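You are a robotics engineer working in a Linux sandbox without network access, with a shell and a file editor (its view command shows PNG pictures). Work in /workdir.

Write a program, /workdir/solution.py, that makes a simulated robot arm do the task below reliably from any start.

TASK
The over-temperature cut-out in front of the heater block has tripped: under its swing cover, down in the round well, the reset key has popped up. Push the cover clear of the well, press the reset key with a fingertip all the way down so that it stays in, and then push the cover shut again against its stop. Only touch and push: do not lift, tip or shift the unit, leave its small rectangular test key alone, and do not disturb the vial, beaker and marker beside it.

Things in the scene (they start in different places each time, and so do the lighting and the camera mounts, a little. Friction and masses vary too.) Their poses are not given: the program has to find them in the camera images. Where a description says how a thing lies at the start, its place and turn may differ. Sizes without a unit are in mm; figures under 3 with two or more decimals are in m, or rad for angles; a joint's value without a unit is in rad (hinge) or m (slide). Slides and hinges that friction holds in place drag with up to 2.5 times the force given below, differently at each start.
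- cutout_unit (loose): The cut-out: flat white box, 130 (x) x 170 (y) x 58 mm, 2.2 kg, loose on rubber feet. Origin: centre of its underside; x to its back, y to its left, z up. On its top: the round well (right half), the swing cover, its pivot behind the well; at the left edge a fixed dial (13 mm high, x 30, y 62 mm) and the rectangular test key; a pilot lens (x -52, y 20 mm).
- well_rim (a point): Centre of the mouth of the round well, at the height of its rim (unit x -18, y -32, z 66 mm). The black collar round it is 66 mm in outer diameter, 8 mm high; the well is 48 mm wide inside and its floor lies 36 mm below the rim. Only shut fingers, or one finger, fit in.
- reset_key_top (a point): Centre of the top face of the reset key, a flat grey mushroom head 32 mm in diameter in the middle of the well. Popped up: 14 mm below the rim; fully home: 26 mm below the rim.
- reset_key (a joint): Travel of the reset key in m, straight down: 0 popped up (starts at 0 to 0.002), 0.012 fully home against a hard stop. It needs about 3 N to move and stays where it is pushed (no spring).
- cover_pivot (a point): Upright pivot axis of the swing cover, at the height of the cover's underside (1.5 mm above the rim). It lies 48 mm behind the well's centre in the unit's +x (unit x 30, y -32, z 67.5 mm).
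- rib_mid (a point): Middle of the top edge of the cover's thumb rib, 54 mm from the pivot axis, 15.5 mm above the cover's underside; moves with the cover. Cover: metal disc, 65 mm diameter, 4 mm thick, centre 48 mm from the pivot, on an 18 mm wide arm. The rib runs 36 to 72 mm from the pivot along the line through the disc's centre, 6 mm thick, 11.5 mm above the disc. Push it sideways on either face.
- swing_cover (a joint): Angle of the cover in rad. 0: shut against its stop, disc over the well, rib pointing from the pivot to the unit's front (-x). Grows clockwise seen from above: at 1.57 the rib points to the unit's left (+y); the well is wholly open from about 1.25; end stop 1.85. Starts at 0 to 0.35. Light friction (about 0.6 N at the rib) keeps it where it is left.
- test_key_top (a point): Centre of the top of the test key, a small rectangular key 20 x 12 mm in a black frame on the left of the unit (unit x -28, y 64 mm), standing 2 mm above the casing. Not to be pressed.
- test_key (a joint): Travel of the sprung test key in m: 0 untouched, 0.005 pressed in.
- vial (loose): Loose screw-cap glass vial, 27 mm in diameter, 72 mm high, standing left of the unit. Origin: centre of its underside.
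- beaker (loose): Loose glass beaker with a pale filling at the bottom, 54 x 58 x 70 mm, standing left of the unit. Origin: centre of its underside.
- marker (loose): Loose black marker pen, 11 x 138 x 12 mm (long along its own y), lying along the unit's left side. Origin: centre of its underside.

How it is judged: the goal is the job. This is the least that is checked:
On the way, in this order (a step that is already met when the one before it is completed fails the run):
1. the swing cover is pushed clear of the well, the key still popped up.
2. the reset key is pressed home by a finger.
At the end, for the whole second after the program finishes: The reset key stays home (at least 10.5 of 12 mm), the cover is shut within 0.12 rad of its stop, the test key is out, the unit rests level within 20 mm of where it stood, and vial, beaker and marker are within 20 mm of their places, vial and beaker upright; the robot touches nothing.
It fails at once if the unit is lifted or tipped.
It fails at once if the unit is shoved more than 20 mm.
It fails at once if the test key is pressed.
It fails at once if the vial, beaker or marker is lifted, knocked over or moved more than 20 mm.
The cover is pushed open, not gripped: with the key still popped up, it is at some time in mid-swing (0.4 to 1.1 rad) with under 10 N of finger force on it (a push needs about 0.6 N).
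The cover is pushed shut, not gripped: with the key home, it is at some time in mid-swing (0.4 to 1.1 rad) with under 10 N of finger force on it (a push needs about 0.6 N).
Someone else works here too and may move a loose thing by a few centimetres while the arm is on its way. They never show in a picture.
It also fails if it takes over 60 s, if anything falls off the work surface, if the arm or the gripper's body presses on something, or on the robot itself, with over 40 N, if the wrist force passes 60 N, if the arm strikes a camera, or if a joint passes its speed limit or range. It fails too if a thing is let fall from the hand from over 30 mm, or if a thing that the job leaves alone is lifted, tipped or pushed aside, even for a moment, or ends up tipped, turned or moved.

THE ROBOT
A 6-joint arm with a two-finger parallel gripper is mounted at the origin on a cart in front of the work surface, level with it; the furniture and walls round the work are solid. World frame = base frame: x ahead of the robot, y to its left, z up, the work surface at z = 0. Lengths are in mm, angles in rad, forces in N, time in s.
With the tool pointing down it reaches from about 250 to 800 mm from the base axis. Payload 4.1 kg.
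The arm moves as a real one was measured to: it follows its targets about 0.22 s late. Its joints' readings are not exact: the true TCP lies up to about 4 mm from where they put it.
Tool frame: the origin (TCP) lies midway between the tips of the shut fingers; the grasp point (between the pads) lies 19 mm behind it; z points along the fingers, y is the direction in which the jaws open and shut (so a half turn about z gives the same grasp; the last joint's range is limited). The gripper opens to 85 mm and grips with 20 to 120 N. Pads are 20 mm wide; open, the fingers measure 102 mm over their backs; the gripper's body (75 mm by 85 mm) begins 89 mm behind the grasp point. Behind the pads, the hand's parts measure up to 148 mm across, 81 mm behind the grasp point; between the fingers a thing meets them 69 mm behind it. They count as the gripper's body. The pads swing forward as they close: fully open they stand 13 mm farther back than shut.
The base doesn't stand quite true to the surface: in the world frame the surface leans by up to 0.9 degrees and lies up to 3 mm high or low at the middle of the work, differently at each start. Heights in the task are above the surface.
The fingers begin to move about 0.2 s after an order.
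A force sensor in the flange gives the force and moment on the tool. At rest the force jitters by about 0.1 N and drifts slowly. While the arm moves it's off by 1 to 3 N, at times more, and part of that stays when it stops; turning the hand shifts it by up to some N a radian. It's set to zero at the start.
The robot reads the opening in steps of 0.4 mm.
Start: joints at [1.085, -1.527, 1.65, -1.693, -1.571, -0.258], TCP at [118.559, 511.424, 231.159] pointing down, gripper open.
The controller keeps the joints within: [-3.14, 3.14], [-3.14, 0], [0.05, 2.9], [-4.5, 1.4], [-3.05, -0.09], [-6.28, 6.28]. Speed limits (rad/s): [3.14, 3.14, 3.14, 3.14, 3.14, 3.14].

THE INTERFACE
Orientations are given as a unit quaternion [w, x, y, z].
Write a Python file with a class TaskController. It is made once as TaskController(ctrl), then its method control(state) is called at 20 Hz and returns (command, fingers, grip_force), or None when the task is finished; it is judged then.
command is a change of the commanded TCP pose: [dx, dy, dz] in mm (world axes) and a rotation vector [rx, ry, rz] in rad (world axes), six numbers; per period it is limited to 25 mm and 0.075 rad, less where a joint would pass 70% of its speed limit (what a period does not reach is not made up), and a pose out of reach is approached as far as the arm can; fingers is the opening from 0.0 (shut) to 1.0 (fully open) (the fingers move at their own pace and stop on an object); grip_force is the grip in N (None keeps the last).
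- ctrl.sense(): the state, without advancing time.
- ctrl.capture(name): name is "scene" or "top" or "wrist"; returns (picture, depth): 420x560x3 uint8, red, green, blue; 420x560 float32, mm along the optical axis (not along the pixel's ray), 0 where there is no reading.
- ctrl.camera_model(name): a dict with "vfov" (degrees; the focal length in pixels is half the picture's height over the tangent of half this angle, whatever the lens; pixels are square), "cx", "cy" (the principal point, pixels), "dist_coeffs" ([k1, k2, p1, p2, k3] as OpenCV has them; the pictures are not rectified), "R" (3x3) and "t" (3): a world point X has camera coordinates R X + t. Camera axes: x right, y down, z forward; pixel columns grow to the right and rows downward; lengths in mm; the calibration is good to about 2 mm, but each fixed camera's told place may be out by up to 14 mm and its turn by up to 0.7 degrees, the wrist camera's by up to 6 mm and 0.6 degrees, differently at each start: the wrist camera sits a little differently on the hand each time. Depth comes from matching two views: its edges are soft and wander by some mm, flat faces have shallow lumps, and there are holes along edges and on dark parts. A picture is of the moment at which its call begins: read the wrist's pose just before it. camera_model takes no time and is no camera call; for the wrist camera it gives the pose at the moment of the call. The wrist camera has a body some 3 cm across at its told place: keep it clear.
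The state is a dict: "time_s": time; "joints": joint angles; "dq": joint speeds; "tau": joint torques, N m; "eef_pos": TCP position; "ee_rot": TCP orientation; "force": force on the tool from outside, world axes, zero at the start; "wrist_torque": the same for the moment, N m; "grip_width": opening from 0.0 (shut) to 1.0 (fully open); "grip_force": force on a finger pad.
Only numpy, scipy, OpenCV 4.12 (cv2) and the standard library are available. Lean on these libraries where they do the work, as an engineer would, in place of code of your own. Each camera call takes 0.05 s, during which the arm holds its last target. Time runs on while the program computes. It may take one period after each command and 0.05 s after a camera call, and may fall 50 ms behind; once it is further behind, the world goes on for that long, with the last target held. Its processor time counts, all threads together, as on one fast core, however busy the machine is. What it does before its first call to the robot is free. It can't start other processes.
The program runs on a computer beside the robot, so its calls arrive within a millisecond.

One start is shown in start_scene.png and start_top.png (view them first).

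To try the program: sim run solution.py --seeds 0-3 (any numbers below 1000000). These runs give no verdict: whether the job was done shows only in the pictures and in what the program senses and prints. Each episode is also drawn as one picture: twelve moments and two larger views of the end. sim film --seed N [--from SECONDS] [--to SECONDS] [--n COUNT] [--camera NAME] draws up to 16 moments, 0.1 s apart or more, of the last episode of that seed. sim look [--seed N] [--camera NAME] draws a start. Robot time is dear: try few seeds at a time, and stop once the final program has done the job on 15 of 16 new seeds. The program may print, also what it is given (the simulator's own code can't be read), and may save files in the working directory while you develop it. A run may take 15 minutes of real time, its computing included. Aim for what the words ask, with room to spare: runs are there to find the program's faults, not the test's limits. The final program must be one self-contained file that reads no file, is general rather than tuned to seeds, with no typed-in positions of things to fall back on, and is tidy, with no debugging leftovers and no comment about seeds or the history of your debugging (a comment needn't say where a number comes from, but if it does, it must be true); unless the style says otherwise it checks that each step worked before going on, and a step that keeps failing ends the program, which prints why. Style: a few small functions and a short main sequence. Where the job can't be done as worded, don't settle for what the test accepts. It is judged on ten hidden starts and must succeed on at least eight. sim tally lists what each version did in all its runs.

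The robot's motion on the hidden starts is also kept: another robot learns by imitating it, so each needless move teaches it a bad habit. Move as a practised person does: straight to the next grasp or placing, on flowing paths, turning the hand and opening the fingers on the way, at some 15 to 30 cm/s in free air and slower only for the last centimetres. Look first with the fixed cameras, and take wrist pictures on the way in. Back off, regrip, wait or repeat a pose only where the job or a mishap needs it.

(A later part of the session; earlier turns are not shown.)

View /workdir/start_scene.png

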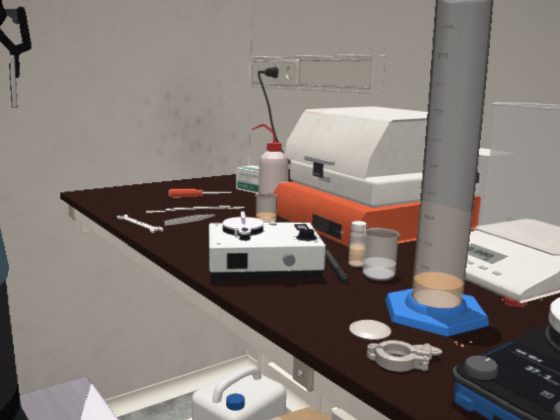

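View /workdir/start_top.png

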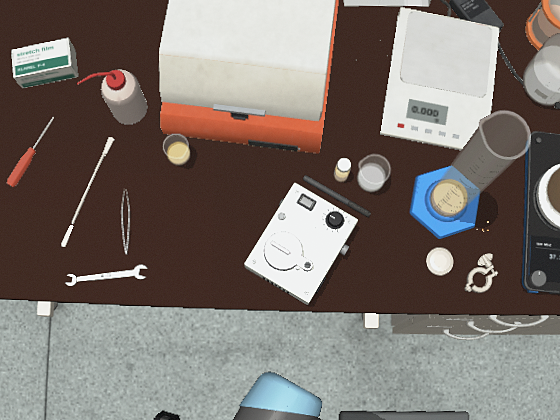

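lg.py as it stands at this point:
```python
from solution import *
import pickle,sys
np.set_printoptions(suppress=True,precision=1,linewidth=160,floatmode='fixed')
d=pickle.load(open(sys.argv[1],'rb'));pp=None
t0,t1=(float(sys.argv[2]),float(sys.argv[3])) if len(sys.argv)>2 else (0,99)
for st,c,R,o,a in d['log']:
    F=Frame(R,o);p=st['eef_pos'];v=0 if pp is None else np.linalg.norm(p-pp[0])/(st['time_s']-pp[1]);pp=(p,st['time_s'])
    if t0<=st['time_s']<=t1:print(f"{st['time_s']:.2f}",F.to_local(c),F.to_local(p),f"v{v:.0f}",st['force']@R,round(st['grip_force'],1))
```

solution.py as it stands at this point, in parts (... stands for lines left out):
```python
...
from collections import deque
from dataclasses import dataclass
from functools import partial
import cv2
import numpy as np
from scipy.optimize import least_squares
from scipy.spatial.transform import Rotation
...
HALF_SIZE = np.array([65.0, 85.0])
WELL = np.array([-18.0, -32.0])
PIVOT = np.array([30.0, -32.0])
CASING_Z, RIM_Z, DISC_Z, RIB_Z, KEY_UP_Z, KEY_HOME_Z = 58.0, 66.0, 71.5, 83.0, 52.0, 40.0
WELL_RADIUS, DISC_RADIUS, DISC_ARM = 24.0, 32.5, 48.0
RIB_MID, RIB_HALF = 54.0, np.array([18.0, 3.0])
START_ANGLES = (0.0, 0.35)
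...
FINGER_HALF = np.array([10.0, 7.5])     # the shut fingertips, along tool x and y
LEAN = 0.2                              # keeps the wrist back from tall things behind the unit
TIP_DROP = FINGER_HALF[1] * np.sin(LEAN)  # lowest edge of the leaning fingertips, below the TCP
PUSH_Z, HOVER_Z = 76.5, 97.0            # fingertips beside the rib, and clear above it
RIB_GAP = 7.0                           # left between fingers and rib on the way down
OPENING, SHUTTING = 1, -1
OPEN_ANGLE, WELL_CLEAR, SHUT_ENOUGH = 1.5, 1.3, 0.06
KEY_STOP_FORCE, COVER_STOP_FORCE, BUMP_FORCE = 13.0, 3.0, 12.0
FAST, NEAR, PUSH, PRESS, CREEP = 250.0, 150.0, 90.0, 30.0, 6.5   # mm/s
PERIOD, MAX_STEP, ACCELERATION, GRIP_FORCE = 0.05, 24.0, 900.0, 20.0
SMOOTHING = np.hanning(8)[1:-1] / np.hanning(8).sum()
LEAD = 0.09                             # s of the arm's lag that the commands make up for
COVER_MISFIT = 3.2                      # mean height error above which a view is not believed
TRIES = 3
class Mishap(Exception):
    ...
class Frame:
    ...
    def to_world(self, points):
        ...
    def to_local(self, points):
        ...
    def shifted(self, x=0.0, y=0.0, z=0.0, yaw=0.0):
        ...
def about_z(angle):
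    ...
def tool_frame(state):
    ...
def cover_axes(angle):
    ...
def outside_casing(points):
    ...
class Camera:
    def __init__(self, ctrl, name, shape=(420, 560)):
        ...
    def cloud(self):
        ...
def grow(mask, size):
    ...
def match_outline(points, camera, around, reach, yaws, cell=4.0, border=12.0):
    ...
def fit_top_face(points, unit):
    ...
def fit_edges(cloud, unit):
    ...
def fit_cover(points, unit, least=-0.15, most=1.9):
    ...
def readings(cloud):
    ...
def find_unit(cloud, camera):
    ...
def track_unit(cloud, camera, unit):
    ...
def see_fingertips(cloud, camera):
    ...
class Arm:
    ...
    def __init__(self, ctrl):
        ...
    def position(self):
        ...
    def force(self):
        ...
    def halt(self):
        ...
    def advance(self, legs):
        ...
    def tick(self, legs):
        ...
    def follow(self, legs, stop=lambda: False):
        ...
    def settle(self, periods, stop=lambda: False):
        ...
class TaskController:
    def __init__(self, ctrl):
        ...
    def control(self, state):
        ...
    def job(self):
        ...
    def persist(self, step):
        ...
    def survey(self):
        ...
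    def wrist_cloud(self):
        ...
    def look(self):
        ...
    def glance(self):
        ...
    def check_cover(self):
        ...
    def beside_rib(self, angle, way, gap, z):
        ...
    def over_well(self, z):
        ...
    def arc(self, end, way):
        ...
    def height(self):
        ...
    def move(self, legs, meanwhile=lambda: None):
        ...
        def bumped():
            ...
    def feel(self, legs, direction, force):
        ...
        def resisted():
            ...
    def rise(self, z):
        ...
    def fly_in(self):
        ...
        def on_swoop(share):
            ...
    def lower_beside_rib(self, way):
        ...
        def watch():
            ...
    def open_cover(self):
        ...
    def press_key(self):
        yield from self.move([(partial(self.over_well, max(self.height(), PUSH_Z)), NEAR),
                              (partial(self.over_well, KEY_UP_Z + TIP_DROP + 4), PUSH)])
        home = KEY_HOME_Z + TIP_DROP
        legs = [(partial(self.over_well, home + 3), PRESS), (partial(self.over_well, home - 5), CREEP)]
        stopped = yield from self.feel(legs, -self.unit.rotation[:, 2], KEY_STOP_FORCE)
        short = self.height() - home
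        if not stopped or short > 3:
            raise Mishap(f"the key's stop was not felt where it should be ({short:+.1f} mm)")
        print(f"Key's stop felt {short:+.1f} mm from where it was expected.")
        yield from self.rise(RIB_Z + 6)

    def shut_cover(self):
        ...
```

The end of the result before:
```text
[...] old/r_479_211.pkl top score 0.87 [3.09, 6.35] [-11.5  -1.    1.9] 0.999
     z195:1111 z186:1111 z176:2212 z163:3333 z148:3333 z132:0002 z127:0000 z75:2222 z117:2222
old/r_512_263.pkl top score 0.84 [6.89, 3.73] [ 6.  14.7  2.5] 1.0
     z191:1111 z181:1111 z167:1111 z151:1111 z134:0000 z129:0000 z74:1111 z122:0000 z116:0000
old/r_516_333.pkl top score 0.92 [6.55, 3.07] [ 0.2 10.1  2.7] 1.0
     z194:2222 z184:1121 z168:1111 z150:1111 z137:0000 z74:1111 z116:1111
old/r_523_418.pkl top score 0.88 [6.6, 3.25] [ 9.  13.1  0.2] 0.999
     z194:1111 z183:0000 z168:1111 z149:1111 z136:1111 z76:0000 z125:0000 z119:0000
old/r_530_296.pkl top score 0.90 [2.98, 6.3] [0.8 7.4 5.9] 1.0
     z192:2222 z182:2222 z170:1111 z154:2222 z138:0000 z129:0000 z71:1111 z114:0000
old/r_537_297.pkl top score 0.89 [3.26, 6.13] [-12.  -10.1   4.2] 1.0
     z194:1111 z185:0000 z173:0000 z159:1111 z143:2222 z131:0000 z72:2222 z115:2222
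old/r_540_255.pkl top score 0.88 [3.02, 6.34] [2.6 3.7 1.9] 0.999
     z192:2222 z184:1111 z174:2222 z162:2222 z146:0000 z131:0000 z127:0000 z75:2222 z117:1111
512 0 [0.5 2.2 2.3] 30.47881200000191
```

```bash
cd /workdir; mv data/r_* old/; cat > shift.py <<'E'

_B2=TaskController
class TaskController(_B2):
    D=np.array([DX,DY,0.]); moved=False
    def survey(s):
        super().survey(); s.unit=Frame(s.unit.rotation,s.unit.origin+s.D)
    def wrist_cloud(s):
        if s.arm.position[2]<ZZ: s.moved=True
        c,p=super().wrist_cloud()
        return (c,p) if s.moved else (c+s.D,p+s.D)
E
i=0; for a in "30 -20 165" "-25 25 140" "10 -30 122"; do set -- $a; i=$((i+1)); (cat solution.py devtail.py; sed "s/DX/$1/;s/DY/$2/;s/ZZ/$3/" shift.py) > dev$i.py; sim run dev$i.py --seeds 20$i | cut -c1-120; done
```

```text
seed 201: ran (11.03 s, 0.08 s of it while the program computed)
  peaks (forces smoothed over 0.04 s; joint_speed as a share of its limit): {'wrist_N': 22.47, 'joint_speed': 0.16}
  printed:
      look t=1.78 z=189 True [584.2 251.6  -5.2] yaw 26.3 a 0.03 tip [-0.6 -1.  -0.1]
      look t=1.98 z=180 True [584.9 252.2  -5.2] yaw 26.1 a 0.01 tip [-0.6 -1.   0. ]
      look t=2.18 z=170 True [585.1 253.   -5.3] yaw 26.3 a 0.03 tip [-0.6 -1.1  0. ]
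      look t=2.38 z=158 True [553.1 272.   -5.5] yaw 25.9 a 0.01 tip [-0.6 -0.7 -0.1]
      look t=2.58 z=142 True [554.9 272.9  -5.3] yaw 26.3 a 0.04 tip [-0.7 -0.9  0.2]
      look t=2.78 z=124 True [555.3 273.   -5.3] yaw 26.3 a 0.05 tip [-0.6 -0.9  0. ]
      look t=2.98 z=100 True [554.8 273.5  -5.2] yaw 26.4 a 0.04 tip [-0.6 -0.9  0. ]
    Cover open to 1.45 rad.
    Key's stop felt +1.9 mm from where it was expected.
    Cover against its stop, seen at -0.01 rad.
    Done: the key is home and the cover is shut.
    /workdir/data/r_581_262.pkl
seed 201 drawn, picture: /workdir/pics/film_25_201.png
1 run
seed 202: ran (11.29 s, 0.09 s of it while the program computed)
  peaks (forces smoothed over 0.04 s; joint_speed as a share of its limit): {'wrist_N': 21.44, 'joint_speed': 0.16}
  printed:
      look t=1.14 z=200 True [455.2 383.7  -4.5] yaw 6.4 a 0.05 tip [-4.1 -2.4 -1.1]
      look t=1.34 z=189 True [455.4 383.7  -4.5] yaw 6.2 a 0.04 tip [-4.3 -2.6 -1. ]
      look t=1.54 z=175 True [455.4 383.7  -4.6] yaw 6.5 a 0.06 tip [-4.2 -2.4 -0.9]
      look t=1.74 z=157 True [455.  384.   -4.4] yaw 6.6 a 0.05 tip [-4.3 -2.6 -0.5]
      look t=1.94 z=137 True [454.8 383.6  -3.8] yaw 5.8 a 0.05 tip [-4.1 -2.3  0.4]
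      look t=2.14 z=116 True [480.3 358.4  -3. ] yaw 6.6 a 0.06 tip [-4.3 -2.3  1.2]
    open_cover: the unit has moved.
      look t=2.59 z=123 True [480.3 358.6  -2.1] yaw 6.6 a 0.05 tip [-4.2 -2.3  1.9]
      look t=2.79 z=122 True [480.7 358.5  -2. ] yaw 6.6 a 0.06 tip [-4.4 -2.3  1.4]
      look t=2.99 z=108 True [480.1 359.   -2.1] yaw 6.7 a 0.06 tip [-4.4 -2.3  1.4]
    Cover open to 1.46 rad.
    Key's stop felt -0.1 mm from where it was expected.
    Cover against its stop, seen at 0.01 rad.
    Done: the key is home and the cover is shut.
    /workdir/data/r_465_378.pkl
seed 202 drawn, picture: /workdir/pics/film_26_202.png
1 run
seed 203: ran (11.73 s, 0.08 s of it while the program computed)
  peaks (forces smoothed over 0.04 s; joint_speed as a share of its limit): {'wrist_N': 24.09, 'joint_speed': 0.18}
  printed:
      look t=1.33 z=194 True [493.1 296.3  -1.6] yaw 1.9 a 0.15 tip [-1.5  0.8  4.2]
      look t=1.53 z=185 True [492.7 296.3  -1.1] yaw 1.9 a 0.18 tip [-1.7  0.7  4.7]
      look t=1.73 z=174 True [492.7 296.5  -0.8] yaw 1.7 a 0.16 tip [-1.6  0.7  4.3]
      look t=1.93 z=161 True [492.3 296.   -0.8] yaw 1.8 a 0.18 tip [-1.6  0.9  4.4]
      look t=2.13 z=144 True [ 4.929e+02  2.968e+02 -4.000e-01] yaw 2.2 a 0.18 tip [-1.6  0.9  4.2]
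      look t=2.33 z=126 True [ 4.931e+02  2.987e+02 -2.000e-01] yaw 2.0 a 0.13 tip [-1.6  0.7  4.3]
      look t=2.53 z=104 True [483.1 328.7  -0. ] yaw 1.7 a 0.13 tip [-1.6  0.7  4.3]
    open_cover: the unit has moved.
      look t=3.08 z=126 True [4.830e+02 3.291e+02 1.000e-01] yaw 1.8 a 0.11 tip [-1.7  0.9  4.4]
      look t=3.28 z=123 True [482.9 329.2   1. ] yaw 1.8 a 0.13 tip [-1.6  0.8  6.1]
      look t=3.48 z=105 True [482.9 327.2   0.9] yaw 2.3 a 0.16 tip [-1.6  0.8  6.1]
    Cover open to 1.45 rad.
    Key's stop felt +0.6 mm from where it was expected.
    Cover against its stop, seen at -0.02 rad.
    Done: the key is home and the cover is shut.
    /workdir/data/r_490_317.pkl
seed 203 drawn, picture: /workdir/pics/film_27_203.png
1 run
```

```bash
cd /workdir; sed -i 's/if not stopped or short > 3:/if not stopped or short > 4.5:/' solution.py; python3 lg.py data/r_490_317.pkl 2.3 3.1; sed -n '1,48p;190,500p' solution.py; awk 'length>100' solution.py
(cat solution.py devtail.py; cat <<'E'

_B2=TaskController
class TaskController(_B2):
    def keyz(s):
        yield from s.arm.follow([(lambda: s.over_well(100)+[0,-25,0],NEAR)]); yield from s.arm.settle(8)
        L=s.unit.to_local(readings(s.wrist_cloud()[0])); k=np.hypot(*(L[:,:2]-WELL).T)<10; print('key top',np.median(L[k,2]).round(1),k.sum())
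    def press_key(s):
        yield from s.keyz(); yield from super().press_key(); yield from s.keyz()
E
) > dev1.py; sim run dev1.py --seeds 204 | grep -v look
```

```text
2.33 [-25.9 -44.6  97.0] [-38.3 -36.4 131.4] v152 [ 0.0  0.5 -0.4] 0.0
2.43 [-26.5 -43.3  91.0] [-31.2 -41.8 120.7] v139 [-0.1 -0.3 -0.7] 0.0
2.48 [-26.7 -42.5  85.5] [-29.0 -43.3 115.8] v111 [-0.6 -0.8 -0.2] 0.0
2.53 [-17.7 -74.1 105.9] [-18.4 -74.1 110.0] v115 [-0.2 -1.2 -0.1] 0.0
2.63 [-17.7 -74.1 109.7] [-17.6 -73.8  98.5] v115 [-0.4 -0.3 -1.3] 0.0
2.68 [-17.7 -74.2 116.1] [-17.8 -73.8  95.6] v58 [-0.7 -0.1 -2.3] 0.0
2.73 [-17.7 -74.2 123.6] [-17.9 -73.9  96.9] v26 [-0.6 -0.3 -1.5] 0.0
2.78 [-17.7 -74.2 129.1] [-17.7 -73.9 100.5] v72 [-0.3 -0.3 -1.0] 0.0
2.83 [-17.7 -74.2 131.0] [-17.6 -73.9 105.2] v95 [-0.5 -0.2 -1.2] 0.0
2.88 [-17.7 -74.2 130.0] [-17.6 -74.0 110.7] v109 [-0.4 -0.7 -1.0] 0.0
2.93 [-17.7 -74.2 128.1] [-17.4 -74.0 116.1] v110 [ 0.2 -0.9 -0.1] 0.0
2.98 [-17.7 -74.2 127.1] [-17.4 -74.0 120.7] v92 [-0.1  0.4  0.1] 0.0
3.03 [-17.7 -74.2 126.9] [-17.4 -74.0 123.8] v62 [-0.7  0.0  0.3] 0.0
3.08 [-19.5 -68.4 123.3] [-17.4 -74.5 125.4] v34 [-0.4  0.1 -0.6] 0.0
"""Reset the cut-out: swing its cover open, press the key home, swing the cover shut.

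All of it is done with the tips of the shut fingers. The top camera finds the unit; wrist
depth pictures, corrected by the fingertips seen in them, refine it and check the cover.
Lengths are in mm, angles in rad, forces in N. Routes are given in the unit's frame.
"""
from collections import deque
from dataclasses import dataclass
from functools import partial

import cv2
import numpy as np
from scipy.optimize import least_squares
from scipy.spatial.transform import Rotation

# The unit, in its own frame.
HALF_SIZE = np.array([65.0, 85.0])
WELL = np.array([-18.0, -32.0])
PIVOT = np.array([30.0, -32.0])
CASING_Z, RIM_Z, DISC_Z, RIB_Z, KEY_UP_Z, KEY_HOME_Z = 58.0, 66.0, 71.5, 83.0, 52.0, 40.0
WELL_RADIUS, DISC_RADIUS, DISC_ARM = 24.0, 32.5, 48.0
RIB_MID, RIB_HALF = 54.0, np.array([18.0, 3.0])
START_ANGLES = (0.0, 0.35)

# The hand and its motion.
FINGER_HALF = np.array([10.0, 7.5])     # the shut fingertips, along tool x and y
LEAN = 0.2                              # keeps the wrist back from tall things behind the unit
TIP_DROP = FINGER_HALF[1] * np.sin(LEAN)  # lowest edge of the leaning fingertips, below the TCP
PUSH_Z, HOVER_Z = 76.5, 97.0            # fingertips beside the rib, and clear above it
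RIB_GAP = 7.0                           # left between fingers and rib on the way down
OPENING, SHUTTING = 1, -1
OPEN_ANGLE, WELL_CLEAR, SHUT_ENOUGH = 1.5, 1.3, 0.06
KEY_STOP_FORCE, COVER_STOP_FORCE, BUMP_FORCE = 13.0, 3.0, 12.0
FAST, NEAR, PUSH, PRESS, CREEP = 250.0, 150.0, 90.0, 30.0, 6.5   # mm/s
PERIOD, MAX_STEP, ACCELERATION, GRIP_FORCE = 0.05, 24.0, 900.0, 20.0
SMOOTHING = np.hanning(8)[1:-1] / np.hanning(8).sum()
LEAD = 0.09                             # s of the arm's lag that the commands make up for
COVER_MISFIT = 3.2                      # mean height error above which a view is not believed
TRIES = 3


class Mishap(Exception):
    """A step did not work."""


# ---------------------------------------------------------------- geometry

@dataclass
    bench = Frame(np.eye(3), np.median(points[abs(points[:, 2]) < 40], axis=0))
    yaws = np.radians(np.arange(0, 180, 5))
    unit, score = match_outline(points, camera, bench, 480.0, yaws, cell=5.0)
    if score < 0.6:
        return None
    unit = fit_top_face(points, unit)
    ways = [(way, *fit_cover(points, way, *START_ANGLES)) for way in (unit, unit.shifted(yaw=np.pi))]
    unit, angle, _ = min(ways, key=lambda way: way[2])
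    yaw = np.arctan2(unit.rotation[1, 0], unit.rotation[0, 0])
    return Frame(about_z(yaw), unit.origin * [1, 1, 0]), angle


def track_unit(cloud, camera, unit):
    """The unit's frame and the cover's angle in a close view near a known frame, or None."""
    points = readings(cloud)
    unit, score = match_outline(points, camera, unit, 210.0, np.radians(np.arange(-24, 25, 4)))
    if score < 0.35:
        return None
    unit = fit_edges(cloud, fit_top_face(points, unit))
    if unit is None:
        return None
    angle, misfit = fit_cover(points, unit)
    return (unit, angle) if misfit < COVER_MISFIT else None


def see_fingertips(cloud, camera):
    """Where a tool-frame wrist cloud shows the TCP: the camera's mounting error."""
    near = cloud[(abs(cloud[..., 1]) < 20) & (abs(cloud[..., 0]) < 45) & (cloud[..., 2] > -30)
                 & (cloud[..., 2] < 25)]
    face_x = np.median(near[near[:, 2] < -10, 0])
    rays = near - camera
    face = camera + rays * ((face_x - camera[0]) / rays[:, :1])
    face = face[face[:, 2] > -22]
    middle = np.percentile(face[:, 1], [3, 97]).mean()
    # Points lie about evenly along the face, so its end is extrapolated past the ragged edge.
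    halfway, far = np.percentile(face[abs(face[:, 1] - middle) < 5, 2], [50, 90])
    end = far + 0.27 * (far - halfway)
    return np.array([face_x - FINGER_HALF[0], middle, end])


# ---------------------------------------------------------------- motion

class Arm:
    """Follows a guide point that runs along straight legs, with the corners rounded off."""

    def __init__(self, ctrl):
        self.ctrl = ctrl
        state = ctrl.sense()
        self.commanded = np.array(state["eef_pos"], float)
        self.clock = state["time_s"]
        self.halt()
        upright = tool_frame(state).rotation
        self.turn = -np.sign(upright[0, 1]) * LEAN * upright[:, 0]
        self.turn_shares = deque(np.hanning(24) / np.hanning(24).sum())
        self.rotation = Rotation.from_rotvec(self.turn).as_matrix() @ upright

    @property
    def position(self):
        return self.ctrl.sense()["eef_pos"]

    @property
    def force(self):
        return self.ctrl.sense()["force"]

    def halt(self):
        """Drop the motion still under way."""
        self.trail = deque([self.position] * (len(SMOOTHING) + 1), len(SMOOTHING) + 1)
        self.speed = 0.0

    def advance(self, legs):
        """Move the guide on by one period, dropping the legs that it finishes."""
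        point, left = self.trail[-1], PERIOD
        while legs and left > 0:
            goal, speed = legs[0][0](), legs[0][1]
            self.speed = min(speed, self.speed + ACCELERATION * left)
            needed = np.linalg.norm(goal - point) / self.speed
            if needed <= left:
                legs.popleft()
            point = point + (goal - point) * left / max(needed, left)
            left -= needed
        self.trail.append(point)

    def tick(self, legs):
        """Send one command, making up for periods that went on taking a picture."""
        now = self.ctrl.sense()["time_s"]
        turn = np.zeros(3)
        for _ in range(np.clip(round((now - self.clock) / PERIOD), 1, 2)):
            self.advance(legs)
            turn += self.turn * (self.turn_shares.popleft() if self.turn_shares else 0.0)
        self.clock = now
        trail = np.array(self.trail)
        target, before = SMOOTHING @ trail[1:], SMOOTHING @ trail[:-1]
        step = target + (target - before) * LEAD / PERIOD - self.commanded
        step *= MAX_STEP / max(np.linalg.norm(step), MAX_STEP)
        self.commanded += step
        yield np.r_[step, turn], 0.0, GRIP_FORCE

    def follow(self, legs, stop=lambda: False):
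        """Run along (goal function, speed) legs. True if stop() cut the run short."""
        legs = deque(legs)
        while legs:
            yield from self.tick(legs)
            if stop():
                self.halt()
                return True
        return False

    def settle(self, periods, stop=lambda: False):
        """Let the arm catch up with the guide. True if stop() cut that short."""
        for _ in range(periods):
            yield from self.tick(deque())
            if stop():
                self.halt()
                return True
        return False


# ---------------------------------------------------------------- the job

class TaskController:
    def __init__(self, ctrl):
        self.ctrl = ctrl
        self.top, self.wrist = Camera(ctrl, "top"), Camera(ctrl, "wrist")
        self.arm = self.unit = self.angle = None
        self.tip_sightings = deque(maxlen=2)
        self.looked_at = self.seen_at = -np.inf
        self.commands = self.job()

    def control(self, state):
        return next(self.commands, None)

    def job(self):
        try:
            self.survey()
            self.arm = Arm(self.ctrl)
            for step in (self.open_cover, self.press_key, self.shut_cover):
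                yield from self.persist(step)
            print("Done: the key is home and the cover is shut.")
        except Mishap as mishap:
            print(f"Giving up: {mishap}.")

    def persist(self, step):
        """Run a step; after a mishap rise clear of the unit and try it again."""
        for _ in range(TRIES):
            try:
                return (yield from step())
            except Mishap as mishap:
                print(f"{step.__name__}: {mishap}.")
                yield from self.rise(HOVER_Z + 30)
                yield from self.arm.settle(6)
                self.look()
        raise Mishap(f"{step.__name__} failed {TRIES} times")

    # ---- seeing

    def survey(self):
        for _ in range(TRIES):
            found = find_unit(*self.top.cloud())
            if found:
                self.unit, self.angle = found
                return
        raise Mishap("the top camera does not show the unit")

    def wrist_cloud(self):
        """A wrist picture's points (less the hand) and camera place, trued to the fingertips."""
        tool = tool_frame(self.ctrl.sense())
        cloud, camera = self.wrist.cloud()
        local = tool.to_local(cloud)
        if tool.origin[2] > RIB_Z + 35 or not self.tip_sightings:
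            self.tip_sightings.append(see_fingertips(local, tool.to_local(camera)))
        error = np.mean(self.tip_sightings, axis=0)
        local -= error
        fingers = (local[..., 2] < 3) & (abs(local[..., 0]) < 16) & (abs(local[..., 1]) < 12)
        cloud[grow(fingers | (local[..., 2] < -35), 7)] = np.nan
        return cloud - tool.rotation @ error, camera - tool.rotation @ error

    def look(self):
        """Update the unit's place and the cover's angle, if the wrist camera shows them."""
        self.looked_at = self.ctrl.sense()["time_s"]
        found = track_unit(*self.wrist_cloud(), self.unit)
        if found:
            (self.unit, self.angle), self.seen_at = found, self.looked_at

    def glance(self):
        """Look now and then on the way in, once the fingers are shut and the unit is near."""
        state = self.ctrl.sense()
        near = np.linalg.norm((state["eef_pos"] - self.unit.origin)[:2]) < 220
        due = state["time_s"] > self.looked_at + 0.17
        if near and due and state["grip_width"] < 0.02 and self.height() > HOVER_Z:
            self.look()

    def check_cover(self):
        """The cover's angle in a fresh picture."""
        points = readings(self.wrist_cloud()[0])
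        self.angle, misfit = fit_cover(points, fit_top_face(points, self.unit))
        if misfit > COVER_MISFIT:
            raise Mishap("the cover is not where it should be")
        return self.angle

    # ---- places

    def beside_rib(self, angle, way, gap, z):
        """TCP place from which to push the rib, at this angle, the given way."""
        along, across = cover_axes(angle)
        push = self.unit.rotation[:, :2] @ (way * across)
        corners = np.array([[x, y, back] for x in (-1, 1) for y in (-1, 1) for back in (-1, 0)])
        corners = corners * [*FINGER_HALF, RIB_Z - PUSH_Z] @ self.arm.rotation.T
        stand_off = RIB_HALF[1] + (corners @ push).max() + gap
        return self.unit.to_world(np.r_[PIVOT + RIB_MID * along - way * stand_off * across, z])

    def over_well(self, z):
        """TCP place that keeps the leaning fingers in the middle of the well."""
        lean = self.arm.rotation[:, 2] * [1, 1, 0] * (RIM_Z - KEY_HOME_Z) / 2
        return self.unit.to_world(np.r_[WELL, z]) + lean

    def arc(self, end, way):
        """Legs that push the rib round from where it is to the end angle."""
        angles = np.linspace(self.angle, end, int(abs(end - self.angle) / 0.1) + 2)
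        return [(partial(self.beside_rib, a, way, 0.0, PUSH_Z), PUSH) for a in angles]

    def height(self):
        return self.unit.to_local(self.arm.position)[2]

    # ---- moves

    def move(self, legs, meanwhile=lambda: None):
        """A move that should meet no more than the cover's drag."""
        def bumped():
            meanwhile()
            return np.linalg.norm(self.arm.force) > BUMP_FORCE
        if (yield from self.arm.follow(legs, bumped)):
            raise Mishap("bumped into something")

    def feel(self, legs, direction, force):
        """Push along the legs until something pushes back. False if nothing does."""
        rest = self.arm.force

        def resisted():
            return (rest - self.arm.force) @ direction > force
        return ((yield from self.arm.follow(legs, resisted))
                or (yield from self.arm.settle(5, resisted)))

    def rise(self, z):
        goal = self.arm.trail[-1].copy()
        goal[2] = max(goal[2], self.unit.origin[2] + z)
        yield from self.arm.follow([(lambda: goal, NEAR)])

    def fly_in(self):
        """Swoop down to above the rib, looking on the way."""
        start = self.arm.position

        def on_swoop(share):
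            end = self.beside_rib(self.angle, OPENING, RIB_GAP, HOVER_Z + 15)
            corner = np.r_[end[:2], max(end[2], 0.75 * start[2])]
            return (1 - share) ** 2 * start + 2 * share * (1 - share) * corner + share ** 2 * end
        legs = [(partial(on_swoop, share), FAST if share < 0.8 else NEAR)
                for share in np.linspace(0.1, 1.0, 10)]
        yield from self.move(legs, self.glance)
        if self.seen_at < self.looked_at or not self.tip_sightings:
            raise Mishap("the wrist camera does not show the unit")

    def lower_beside_rib(self, way):
        """Come down beside the rib, unless it is seen to move meanwhile."""
        place = partial(self.beside_rib, self.angle, way, RIB_GAP)
        planned = place(PUSH_Z)

        def watch():
            self.glance()
            if np.linalg.norm(self.beside_rib(self.angle, way, RIB_GAP, PUSH_Z) - planned) > RIB_GAP:
                self.arm.halt()
                raise Mishap("the unit has moved")
        legs = [(partial(place, HOVER_Z), NEAR), (partial(place, PUSH_Z), PUSH)]
        yield from self.move(legs, watch if way == OPENING else lambda: None)

    # ---- steps

    def open_cover(self):
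        yield from self.fly_in()
        yield from self.lower_beside_rib(OPENING)
        yield from self.move(self.arc(OPEN_ANGLE, OPENING))
        yield from self.arm.settle(2)
        yield from self.move([(partial(self.over_well, PUSH_Z), NEAR)])
        if self.check_cover() < WELL_CLEAR:
            raise Mishap(f"the cover is only open to {self.angle:.2f} rad")
        print(f"Cover open to {self.angle:.2f} rad.")

    def press_key(self):
        yield from self.move([(partial(self.over_well, max(self.height(), PUSH_Z)), NEAR),
                              (partial(self.over_well, KEY_UP_Z + TIP_DROP + 4), PUSH)])
        home = KEY_HOME_Z + TIP_DROP
        legs = [(partial(self.over_well, home + 3), PRESS), (partial(self.over_well, home - 5), CREEP)]
        stopped = yield from self.feel(legs, -self.unit.rotation[:, 2], KEY_STOP_FORCE)
        short = self.height() - home
        if not stopped or short > 4.5:
            raise Mishap(f"the key's stop was not felt where it should be ({short:+.1f} mm)")
        print(f"Key's stop felt {short:+.1f} mm from where it was expected.")
        yield from self.rise(RIB_Z + 6)

    def shut_cover(self):
        yield from self.lower_beside_rib(SHUTTING)
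        yield from self.move(self.arc(0.07, SHUTTING))
        legs = [(partial(self.beside_rib, -0.09, SHUTTING, 0.0, PUSH_Z), CREEP)]
        stopped = yield from self.feel(legs, -self.unit.rotation[:, 1], COVER_STOP_FORCE)
        away = partial(self.beside_rib, 0.0, SHUTTING)
        yield from self.arm.follow([(partial(away, 4.0, PUSH_Z + 1), PUSH),
                                    (partial(away, 12.0, HOVER_Z + 25), NEAR)])
        yield from self.arm.settle(5)
        if self.check_cover() > SHUT_ENOUGH:
            raise Mishap(f"the cover is still open by {self.angle:.2f} rad")
        if not stopped:
            raise Mishap("the cover's stop was not felt")
    ways = [(way, *fit_cover(points, way, *START_ANGLES)) for way in (unit, unit.shifted(yaw=np.pi))]
            if np.linalg.norm(self.beside_rib(self.angle, way, RIB_GAP, PUSH_Z) - planned) > RIB_GAP:
        legs = [(partial(self.over_well, home + 3), PRESS), (partial(self.over_well, home - 5), CREEP)]
seed 204: ran (11.98 s, 0.08 s of it while the program computed)
  peaks (forces smoothed over 0.04 s; joint_speed as a share of its limit): {'wrist_N': 20.83, 'joint_speed': 0.14}
  printed:
    Cover open to 1.49 rad.
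    key top 51.7 191
    Key's stop felt +1.3 mm from where it was expected.
    key top 39.8 177
    Cover against its stop, seen at 0.01 rad.
    Done: the key is home and the cover is shut.
    /workdir/data/r_498_379.pkl
seed 204 drawn, picture: /workdir/pics/film_28_204.png
1 run
```

```bash
cd /workdir; python3 - <<'E'
s=open('solution.py').read()
def rep(a,b):
    global s
    assert s.count(a)==1,a
    s=s.replace(a,b)
rep("""    ways = [(way, *fit_cover(points, way, *START_ANGLES)) for way in (unit, unit.shifted(yaw=np.pi))]
    unit, angle, _ = min(ways, key=lambda way: way[2])
    yaw =""","""    fits = [(frame, *fit_cover(points, frame, *START_ANGLES))
            for frame in (unit, unit.shifted(yaw=np.pi))]
    unit, angle, _ = min(fits, key=lambda fit: fit[2])
    # The unit stands on the surface, which is known better than this camera's height.
    yaw =""")
rep("""            if np.linalg.norm(self.beside_rib(self.angle, way, RIB_GAP, PUSH_Z) - planned) > RIB_GAP:
""","""            wanted = self.beside_rib(self.angle, way, RIB_GAP, PUSH_Z)
            if np.linalg.norm(wanted - planned) > RIB_GAP:
""")
rep("""        legs = [(partial(self.over_well, home + 3), PRESS), (partial""","""        legs = [(partial(self.over_well, home + 3), PRESS),
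                (partial""")
rep("""                yield from self.arm.settle(6)
                self.look()
""","""                yield from self.arm.settle(6)
                self.glance()
""")
rep("""    def rise(self, z):
""","""    def rise(self, z):
        \"\"\"Go straight up to this height above the surface.\"\"\"
""")
open('solution.py','w').write(s)
E
sim run solution.py --seeds 5000-5007 | grep -v drawn; sim run solution.py --seeds 5008-5015 | grep -v drawn; ls pics | tail -20
```

```text
seed 5000: ran (10.65 s, 0.1 s of it while the program computed)
  peaks (forces smoothed over 0.04 s; joint_speed as a share of its limit): {'wrist_N': 22.63, 'joint_speed': 0.15}
  printed:
    Cover open to 1.46 rad.
    Key's stop felt +0.8 mm from where it was expected.
    Cover against its stop, seen at -0.02 rad.
    Done: the key is home and the cover is shut.
seed 5001: ran (10.55 s, 0.1 s of it while the program computed)
  peaks (forces smoothed over 0.04 s; joint_speed as a share of its limit): {'wrist_N': 21.49, 'joint_speed': 0.15}
  printed:
    Cover open to 1.45 rad.
    Key's stop felt +0.7 mm from where it was expected.
    Cover against its stop, seen at -0.01 rad.
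    Done: the key is home and the cover is shut.
seed 5002: ran (10.56 s, 0.06 s of it while the program computed)
  peaks (forces smoothed over 0.04 s; joint_speed as a share of its limit): {'wrist_N': 18.99, 'joint_speed': 0.15}
  printed:
    Cover open to 1.44 rad.
    Key's stop felt +0.9 mm from where it was expected.
    Cover against its stop, seen at 0.00 rad.
    Done: the key is home and the cover is shut.
seed 5003: ran (11.0 s, 0.1 s of it while the program computed)
  peaks (forces smoothed over 0.04 s; joint_speed as a share of its limit): {'wrist_N': 21.41, 'joint_speed': 0.17}
  printed:
    Cover open to 1.45 rad.
    Key's stop felt +0.9 mm from where it was expected.
    Cover against its stop, seen at 0.03 rad.
    Done: the key is home and the cover is shut.
seed 5004: ran (10.63 s, 0.08 s of it while the program computed)
  peaks (forces smoothed over 0.04 s; joint_speed as a share of its limit): {'wrist_N': 22.2, 'joint_speed': 0.14}
  printed:
    Cover open to 1.44 rad.
    Key's stop felt +1.5 mm from where it was expected.
    Cover against its stop, seen at -0.04 rad.
    Done: the key is home and the cover is shut.
seed 5005: ran (10.58 s, 0.08 s of it while the program computed)
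  peaks (forces smoothed over 0.04 s; joint_speed as a share of its limit): {'wrist_N': 18.51, 'joint_speed': 0.14}
  printed:
    Cover open to 1.46 rad.
    Key's stop felt +0.1 mm from where it was expected.
    Cover against its stop, seen at -0.01 rad.
    Done: the key is home and the cover is shut.
seed 5006: ran (10.93 s, 0.08 s of it while the program computed)
  peaks (forces smoothed over 0.04 s; joint_speed as a share of its limit): {'wrist_N': 22.34, 'joint_speed': 0.13}
  printed:
    Cover open to 1.43 rad.
    Key's stop felt -0.8 mm from where it was expected.
    Cover against its stop, seen at 0.00 rad.
    Done: the key is home and the cover is shut.
seed 5007: ran (10.13 s, 0.08 s of it while the program computed)
  peaks (forces smoothed over 0.04 s; joint_speed as a share of its limit): {'wrist_N': 22.11, 'joint_speed': 0.16}
  printed:
    Cover open to 1.46 rad.
    Key's stop felt +1.0 mm from where it was expected.
    Cover against its stop, seen at 0.01 rad.
    Done: the key is home and the cover is shut.
8 run
seed 5008: ran (10.88 s, 0.08 s of it while the program computed)
  peaks (forces smoothed over 0.04 s; joint_speed as a share of its limit): {'wrist_N': 21.66, 'joint_speed': 0.16}
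  printed:
    Cover open to 1.45 rad.
    Key's stop felt -0.5 mm from where it was expected.
    Cover against its stop, seen at -0.01 rad.
    Done: the key is home and the cover is shut.
seed 5009: ran (11.04 s, 0.09 s of it while the program computed)
  peaks (forces smoothed over 0.04 s; joint_speed as a share of its limit): {'wrist_N': 22.41, 'joint_speed': 0.17}
  printed:
    Cover open to 1.46 rad.
    Key's stop felt -0.2 mm from where it was expected.
    Cover against its stop, seen at -0.06 rad.
    Done: the key is home and the cover is shut.
seed 5010: ran (10.48 s, 0.08 s of it while the program computed)
  peaks (forces smoothed over 0.04 s; joint_speed as a share of its limit): {'wrist_N': 22.05, 'joint_speed': 0.13}
  printed:
    Cover open to 1.46 rad.
    Key's stop felt +0.8 mm from where it was expected.
    Cover against its stop, seen at 0.01 rad.
    Done: the key is home and the cover is shut.
seed 5011: ran (11.18 s, 0.08 s of it while the program computed)
  peaks (forces smoothed over 0.04 s; joint_speed as a share of its limit): {'wrist_N': 20.01, 'joint_speed': 0.17}
  printed:
    Cover open to 1.46 rad.
    Key's stop felt -0.8 mm from where it was expected.
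    Cover against its stop, seen at 0.01 rad.
    Done: the key is home and the cover is shut.
seed 5012: ran (10.27 s, 0.07 s of it while the program computed)
  peaks (forces smoothed over 0.04 s; joint_speed as a share of its limit): {'wrist_N': 22.3, 'joint_speed': 0.18}
  printed:
    Cover open to 1.48 rad.
    Key's stop felt +2.5 mm from where it was expected.
    Cover against its stop, seen at 0.01 rad.
    Done: the key is home and the cover is shut.
seed 5013: ran (10.73 s, 0.08 s of it while the program computed)
  peaks (forces smoothed over 0.04 s; joint_speed as a share of its limit): {'wrist_N': 17.35, 'joint_speed': 0.14}
  printed:
    Cover open to 1.45 rad.
    Key's stop felt -0.0 mm from where it was expected.
    Cover against its stop, seen at 0.01 rad.
    Done: the key is home and the cover is shut.
seed 5014: ran (10.67 s, 0.07 s of it while the program computed)
  peaks (forces smoothed over 0.04 s; joint_speed as a share of its limit): {'wrist_N': 18.33, 'joint_speed': 0.13}
  printed:
    Cover open to 1.45 rad.
    Key's stop felt +0.1 mm from where it was expected.
    Cover against its stop, seen at -0.01 rad.
    Done: the key is home and the cover is shut.
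seed 5015: ran (10.93 s, 0.08 s of it while the program computed)
  peaks (forces smoothed over 0.04 s; joint_speed as a share of its limit): {'wrist_N': 21.27, 'joint_speed': 0.17}
  printed:
    Cover open to 1.46 rad.
    Key's stop felt +0.9 mm from where it was expected.
    Cover against its stop, seen at 0.01 rad.
    Done: the key is home and the cover is shut.
8 run
film_28_204.png
film_36_5000.png
film_36_5001.png
film_36_5002.png
film_36_5003.png
film_36_5004.png
film_36_5005.png
film_36_5006.png
film_36_5007.png
film_44_5008.png
film_44_5009.png
film_44_5010.png
film_44_5011.png
film_44_5012.png
film_44_5013.png
film_44_5014.png
film_44_5015.png
film_9_2.png
film_9_3.png
film_9_4.png
```

```bash
cd /workdir; python3 -c "
import cv2,numpy as np,glob
F=sorted(glob.glob('pics/film_*_50*.png'));I=[cv2.imread(f) for f in F]
I=[np.hstack([cv2.resize(i[675:,100:500],(240,270)),cv2.resize(i[760:1030,790:1100],(240,270))]) for i in I]
cv2.imwrite('pics/a.png',np.vstack([np.hstack(I[r*4:r*4+4]) for r in range(4)]))"; sim film --seed 5009 --from 0 --to 11 --n 2 --camera scene; sim film --seed 5009 --from 2.5 --to 10.5 --n 16 --camera wrist; sim tally | tail -20
```

View /workdir/pics/a.png

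```text
picture: /workdir/pics/part_0_5009.png
picture: /workdir/pics/part_1_5009.png
version 1, grab.py: 6 runs, on seeds 0-5; peak wrist force 0 N, highest fall 0 mm, largest shift of a thing to be left alone 0 mm
version 2, grab2.py: 3 runs, on seeds 2-4; peak wrist force 0 N, highest fall 0 mm, largest shift of a thing to be left alone 0 mm
version 3, dev.py: 7 runs, on seeds 3,10,13,15,19,30,34; peak wrist force 23 N, highest fall 0 mm, largest shift of a thing to be left alone 0 mm
version 4, dev.py: 8 runs, on seeds 100-107; peak wrist force 23 N, highest fall 0 mm, largest shift of a thing to be left alone 0 mm
version 5, dev1.py: 1 runs, on seeds 201; peak wrist force 22 N, highest fall 0 mm, largest shift of a thing to be left alone 0 mm
version 6, dev2.py: 1 runs, on seeds 202; peak wrist force 21 N, highest fall 0 mm, largest shift of a thing to be left alone 0 mm
version 7, dev3.py: 1 runs, on seeds 203; peak wrist force 24 N, highest fall 0 mm, largest shift of a thing to be left alone 0 mm
version 8, dev1.py: 1 runs, on seeds 204; peak wrist force 21 N, highest fall 0 mm, largest shift of a thing to be left alone 0 mm
version 9, solution.py as it stands: 16 runs, on seeds 5000-5015; peak wrist force 23 N, highest fall 0 mm, largest shift of a thing to be left alone 0 mm
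```

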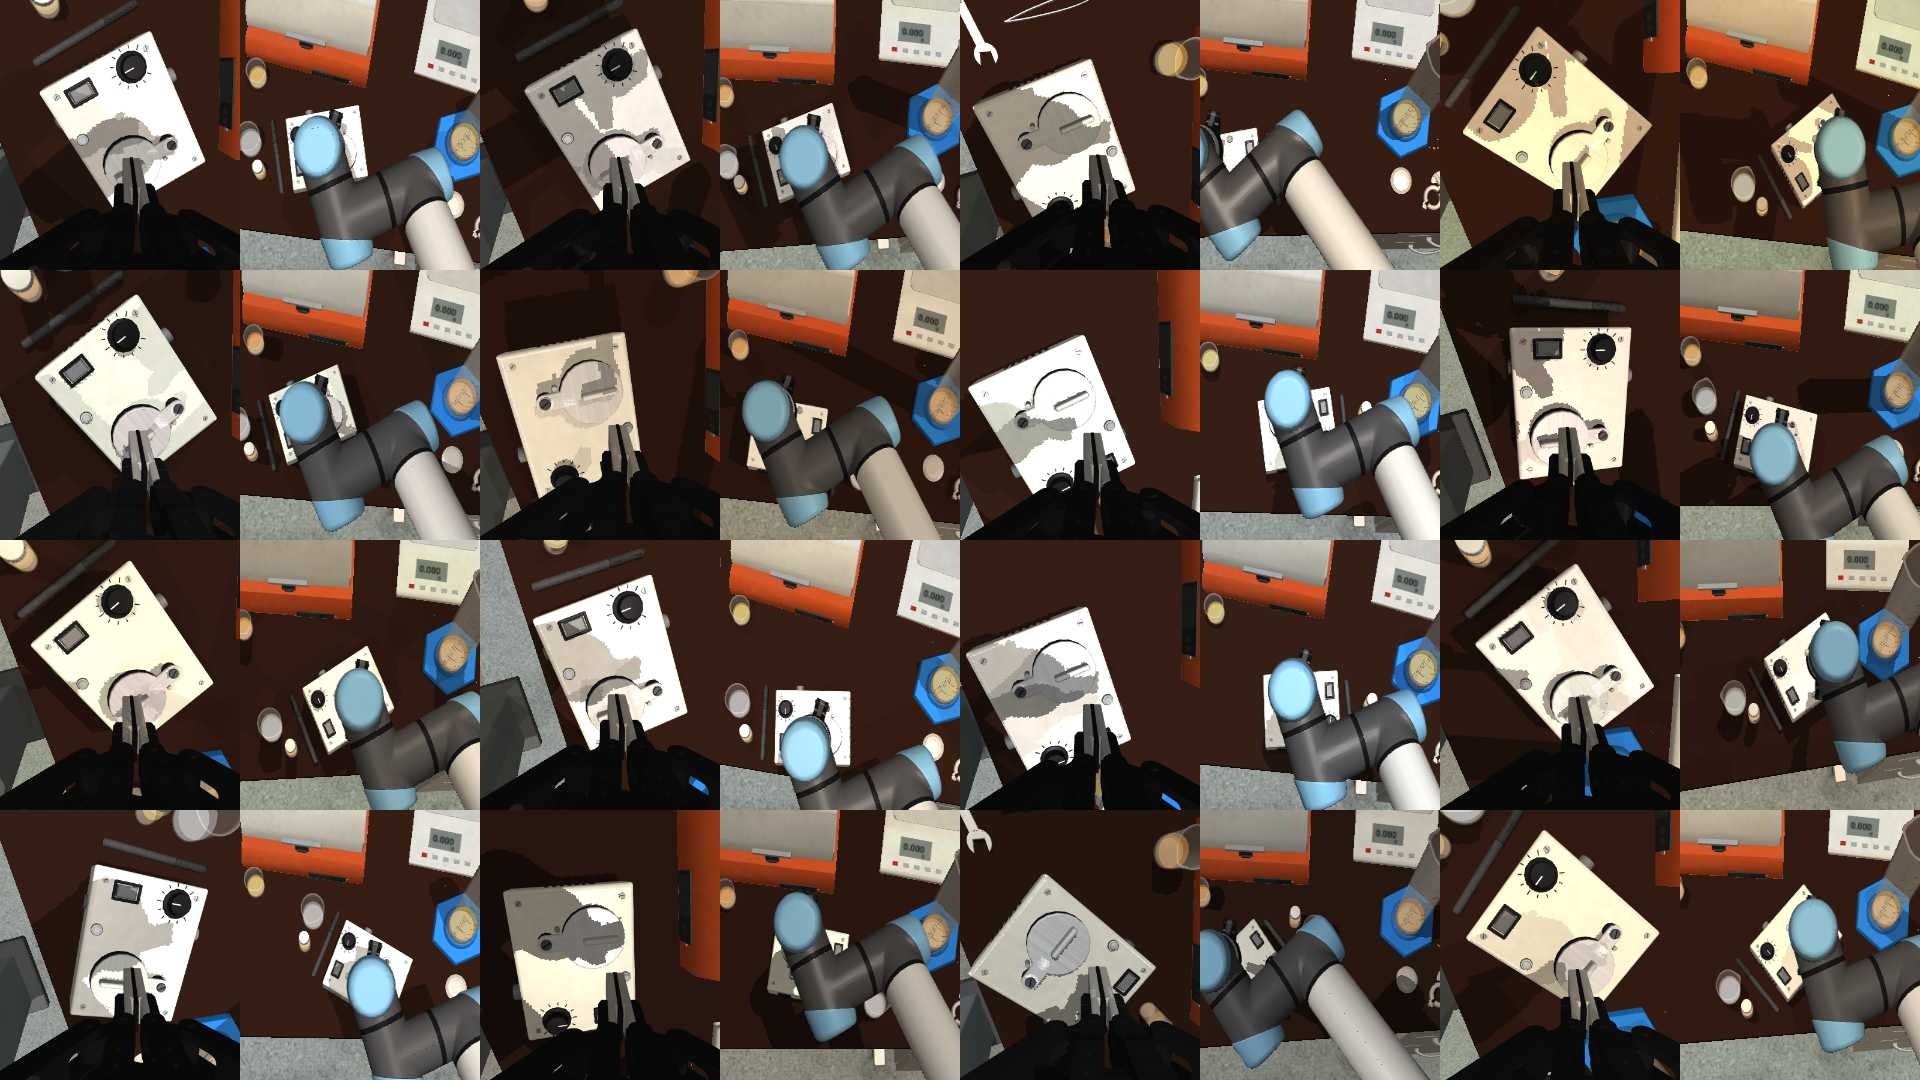

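View /workdir/pics/part_0_5009.png

View /workdir/pics/part_1_5009.png

```bash
cd /workdir; mkdir -p dev && mv dev*.py grab*.py t*.py v.py lg.py clr.py common.py shift.py data old dev/ ; rm -rf __pycache__; ls; awk 'length>100' solution.py; sim tally | tail -1
```

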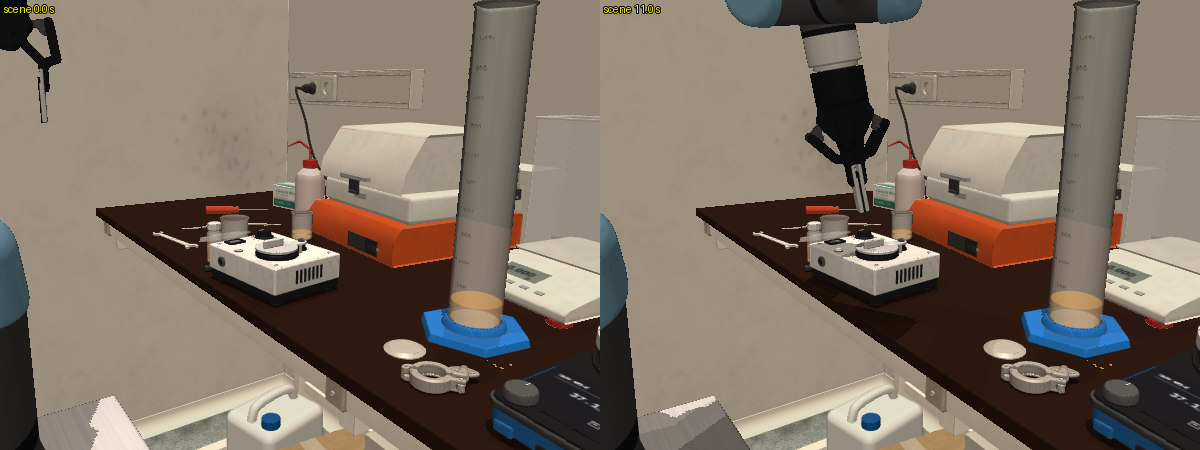

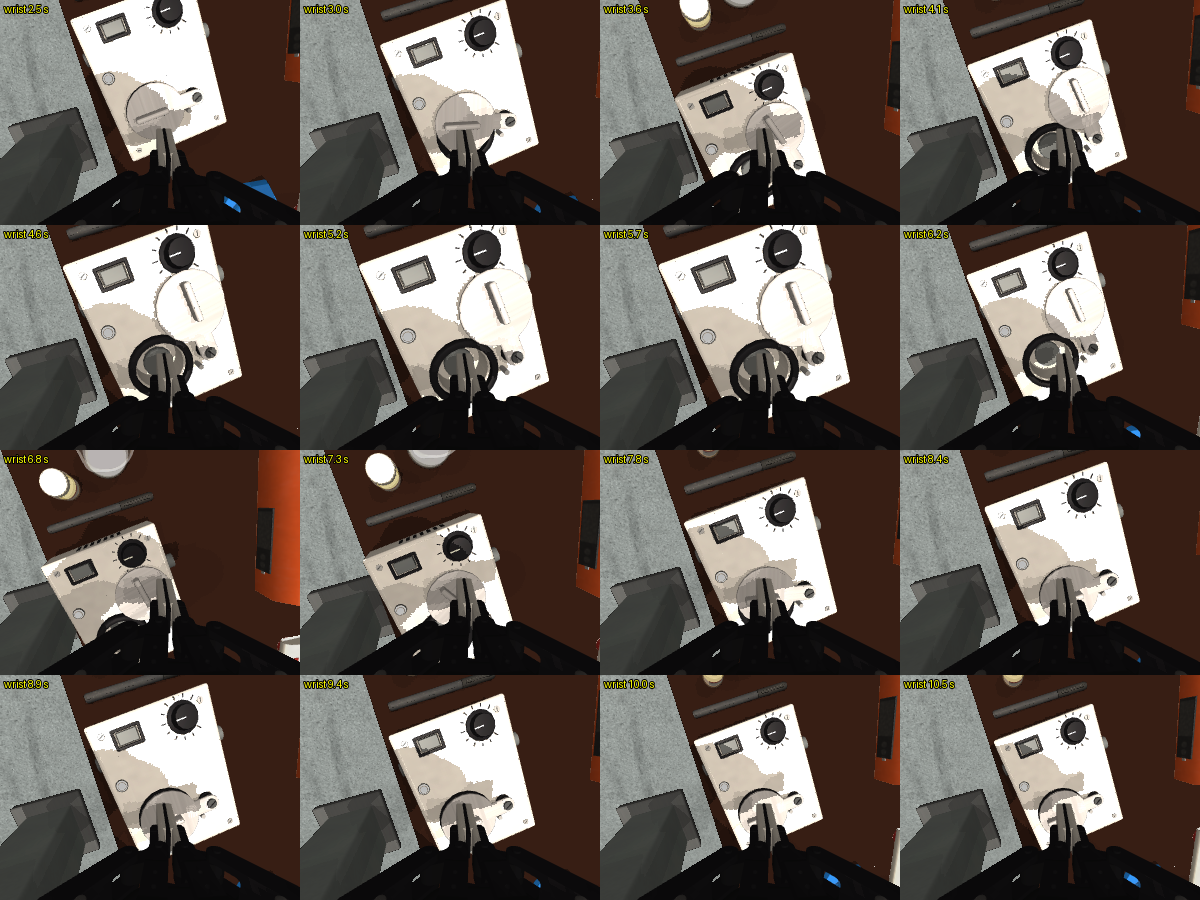

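```text
dev
pics
solution.py
start_scene.png
start_top.png
version 9, solution.py as it stands: 16 runs, on seeds 5000-5015; peak wrist force 23 N, highest fall 0 mm, largest shift of a thing to be left alone 0 mm
```

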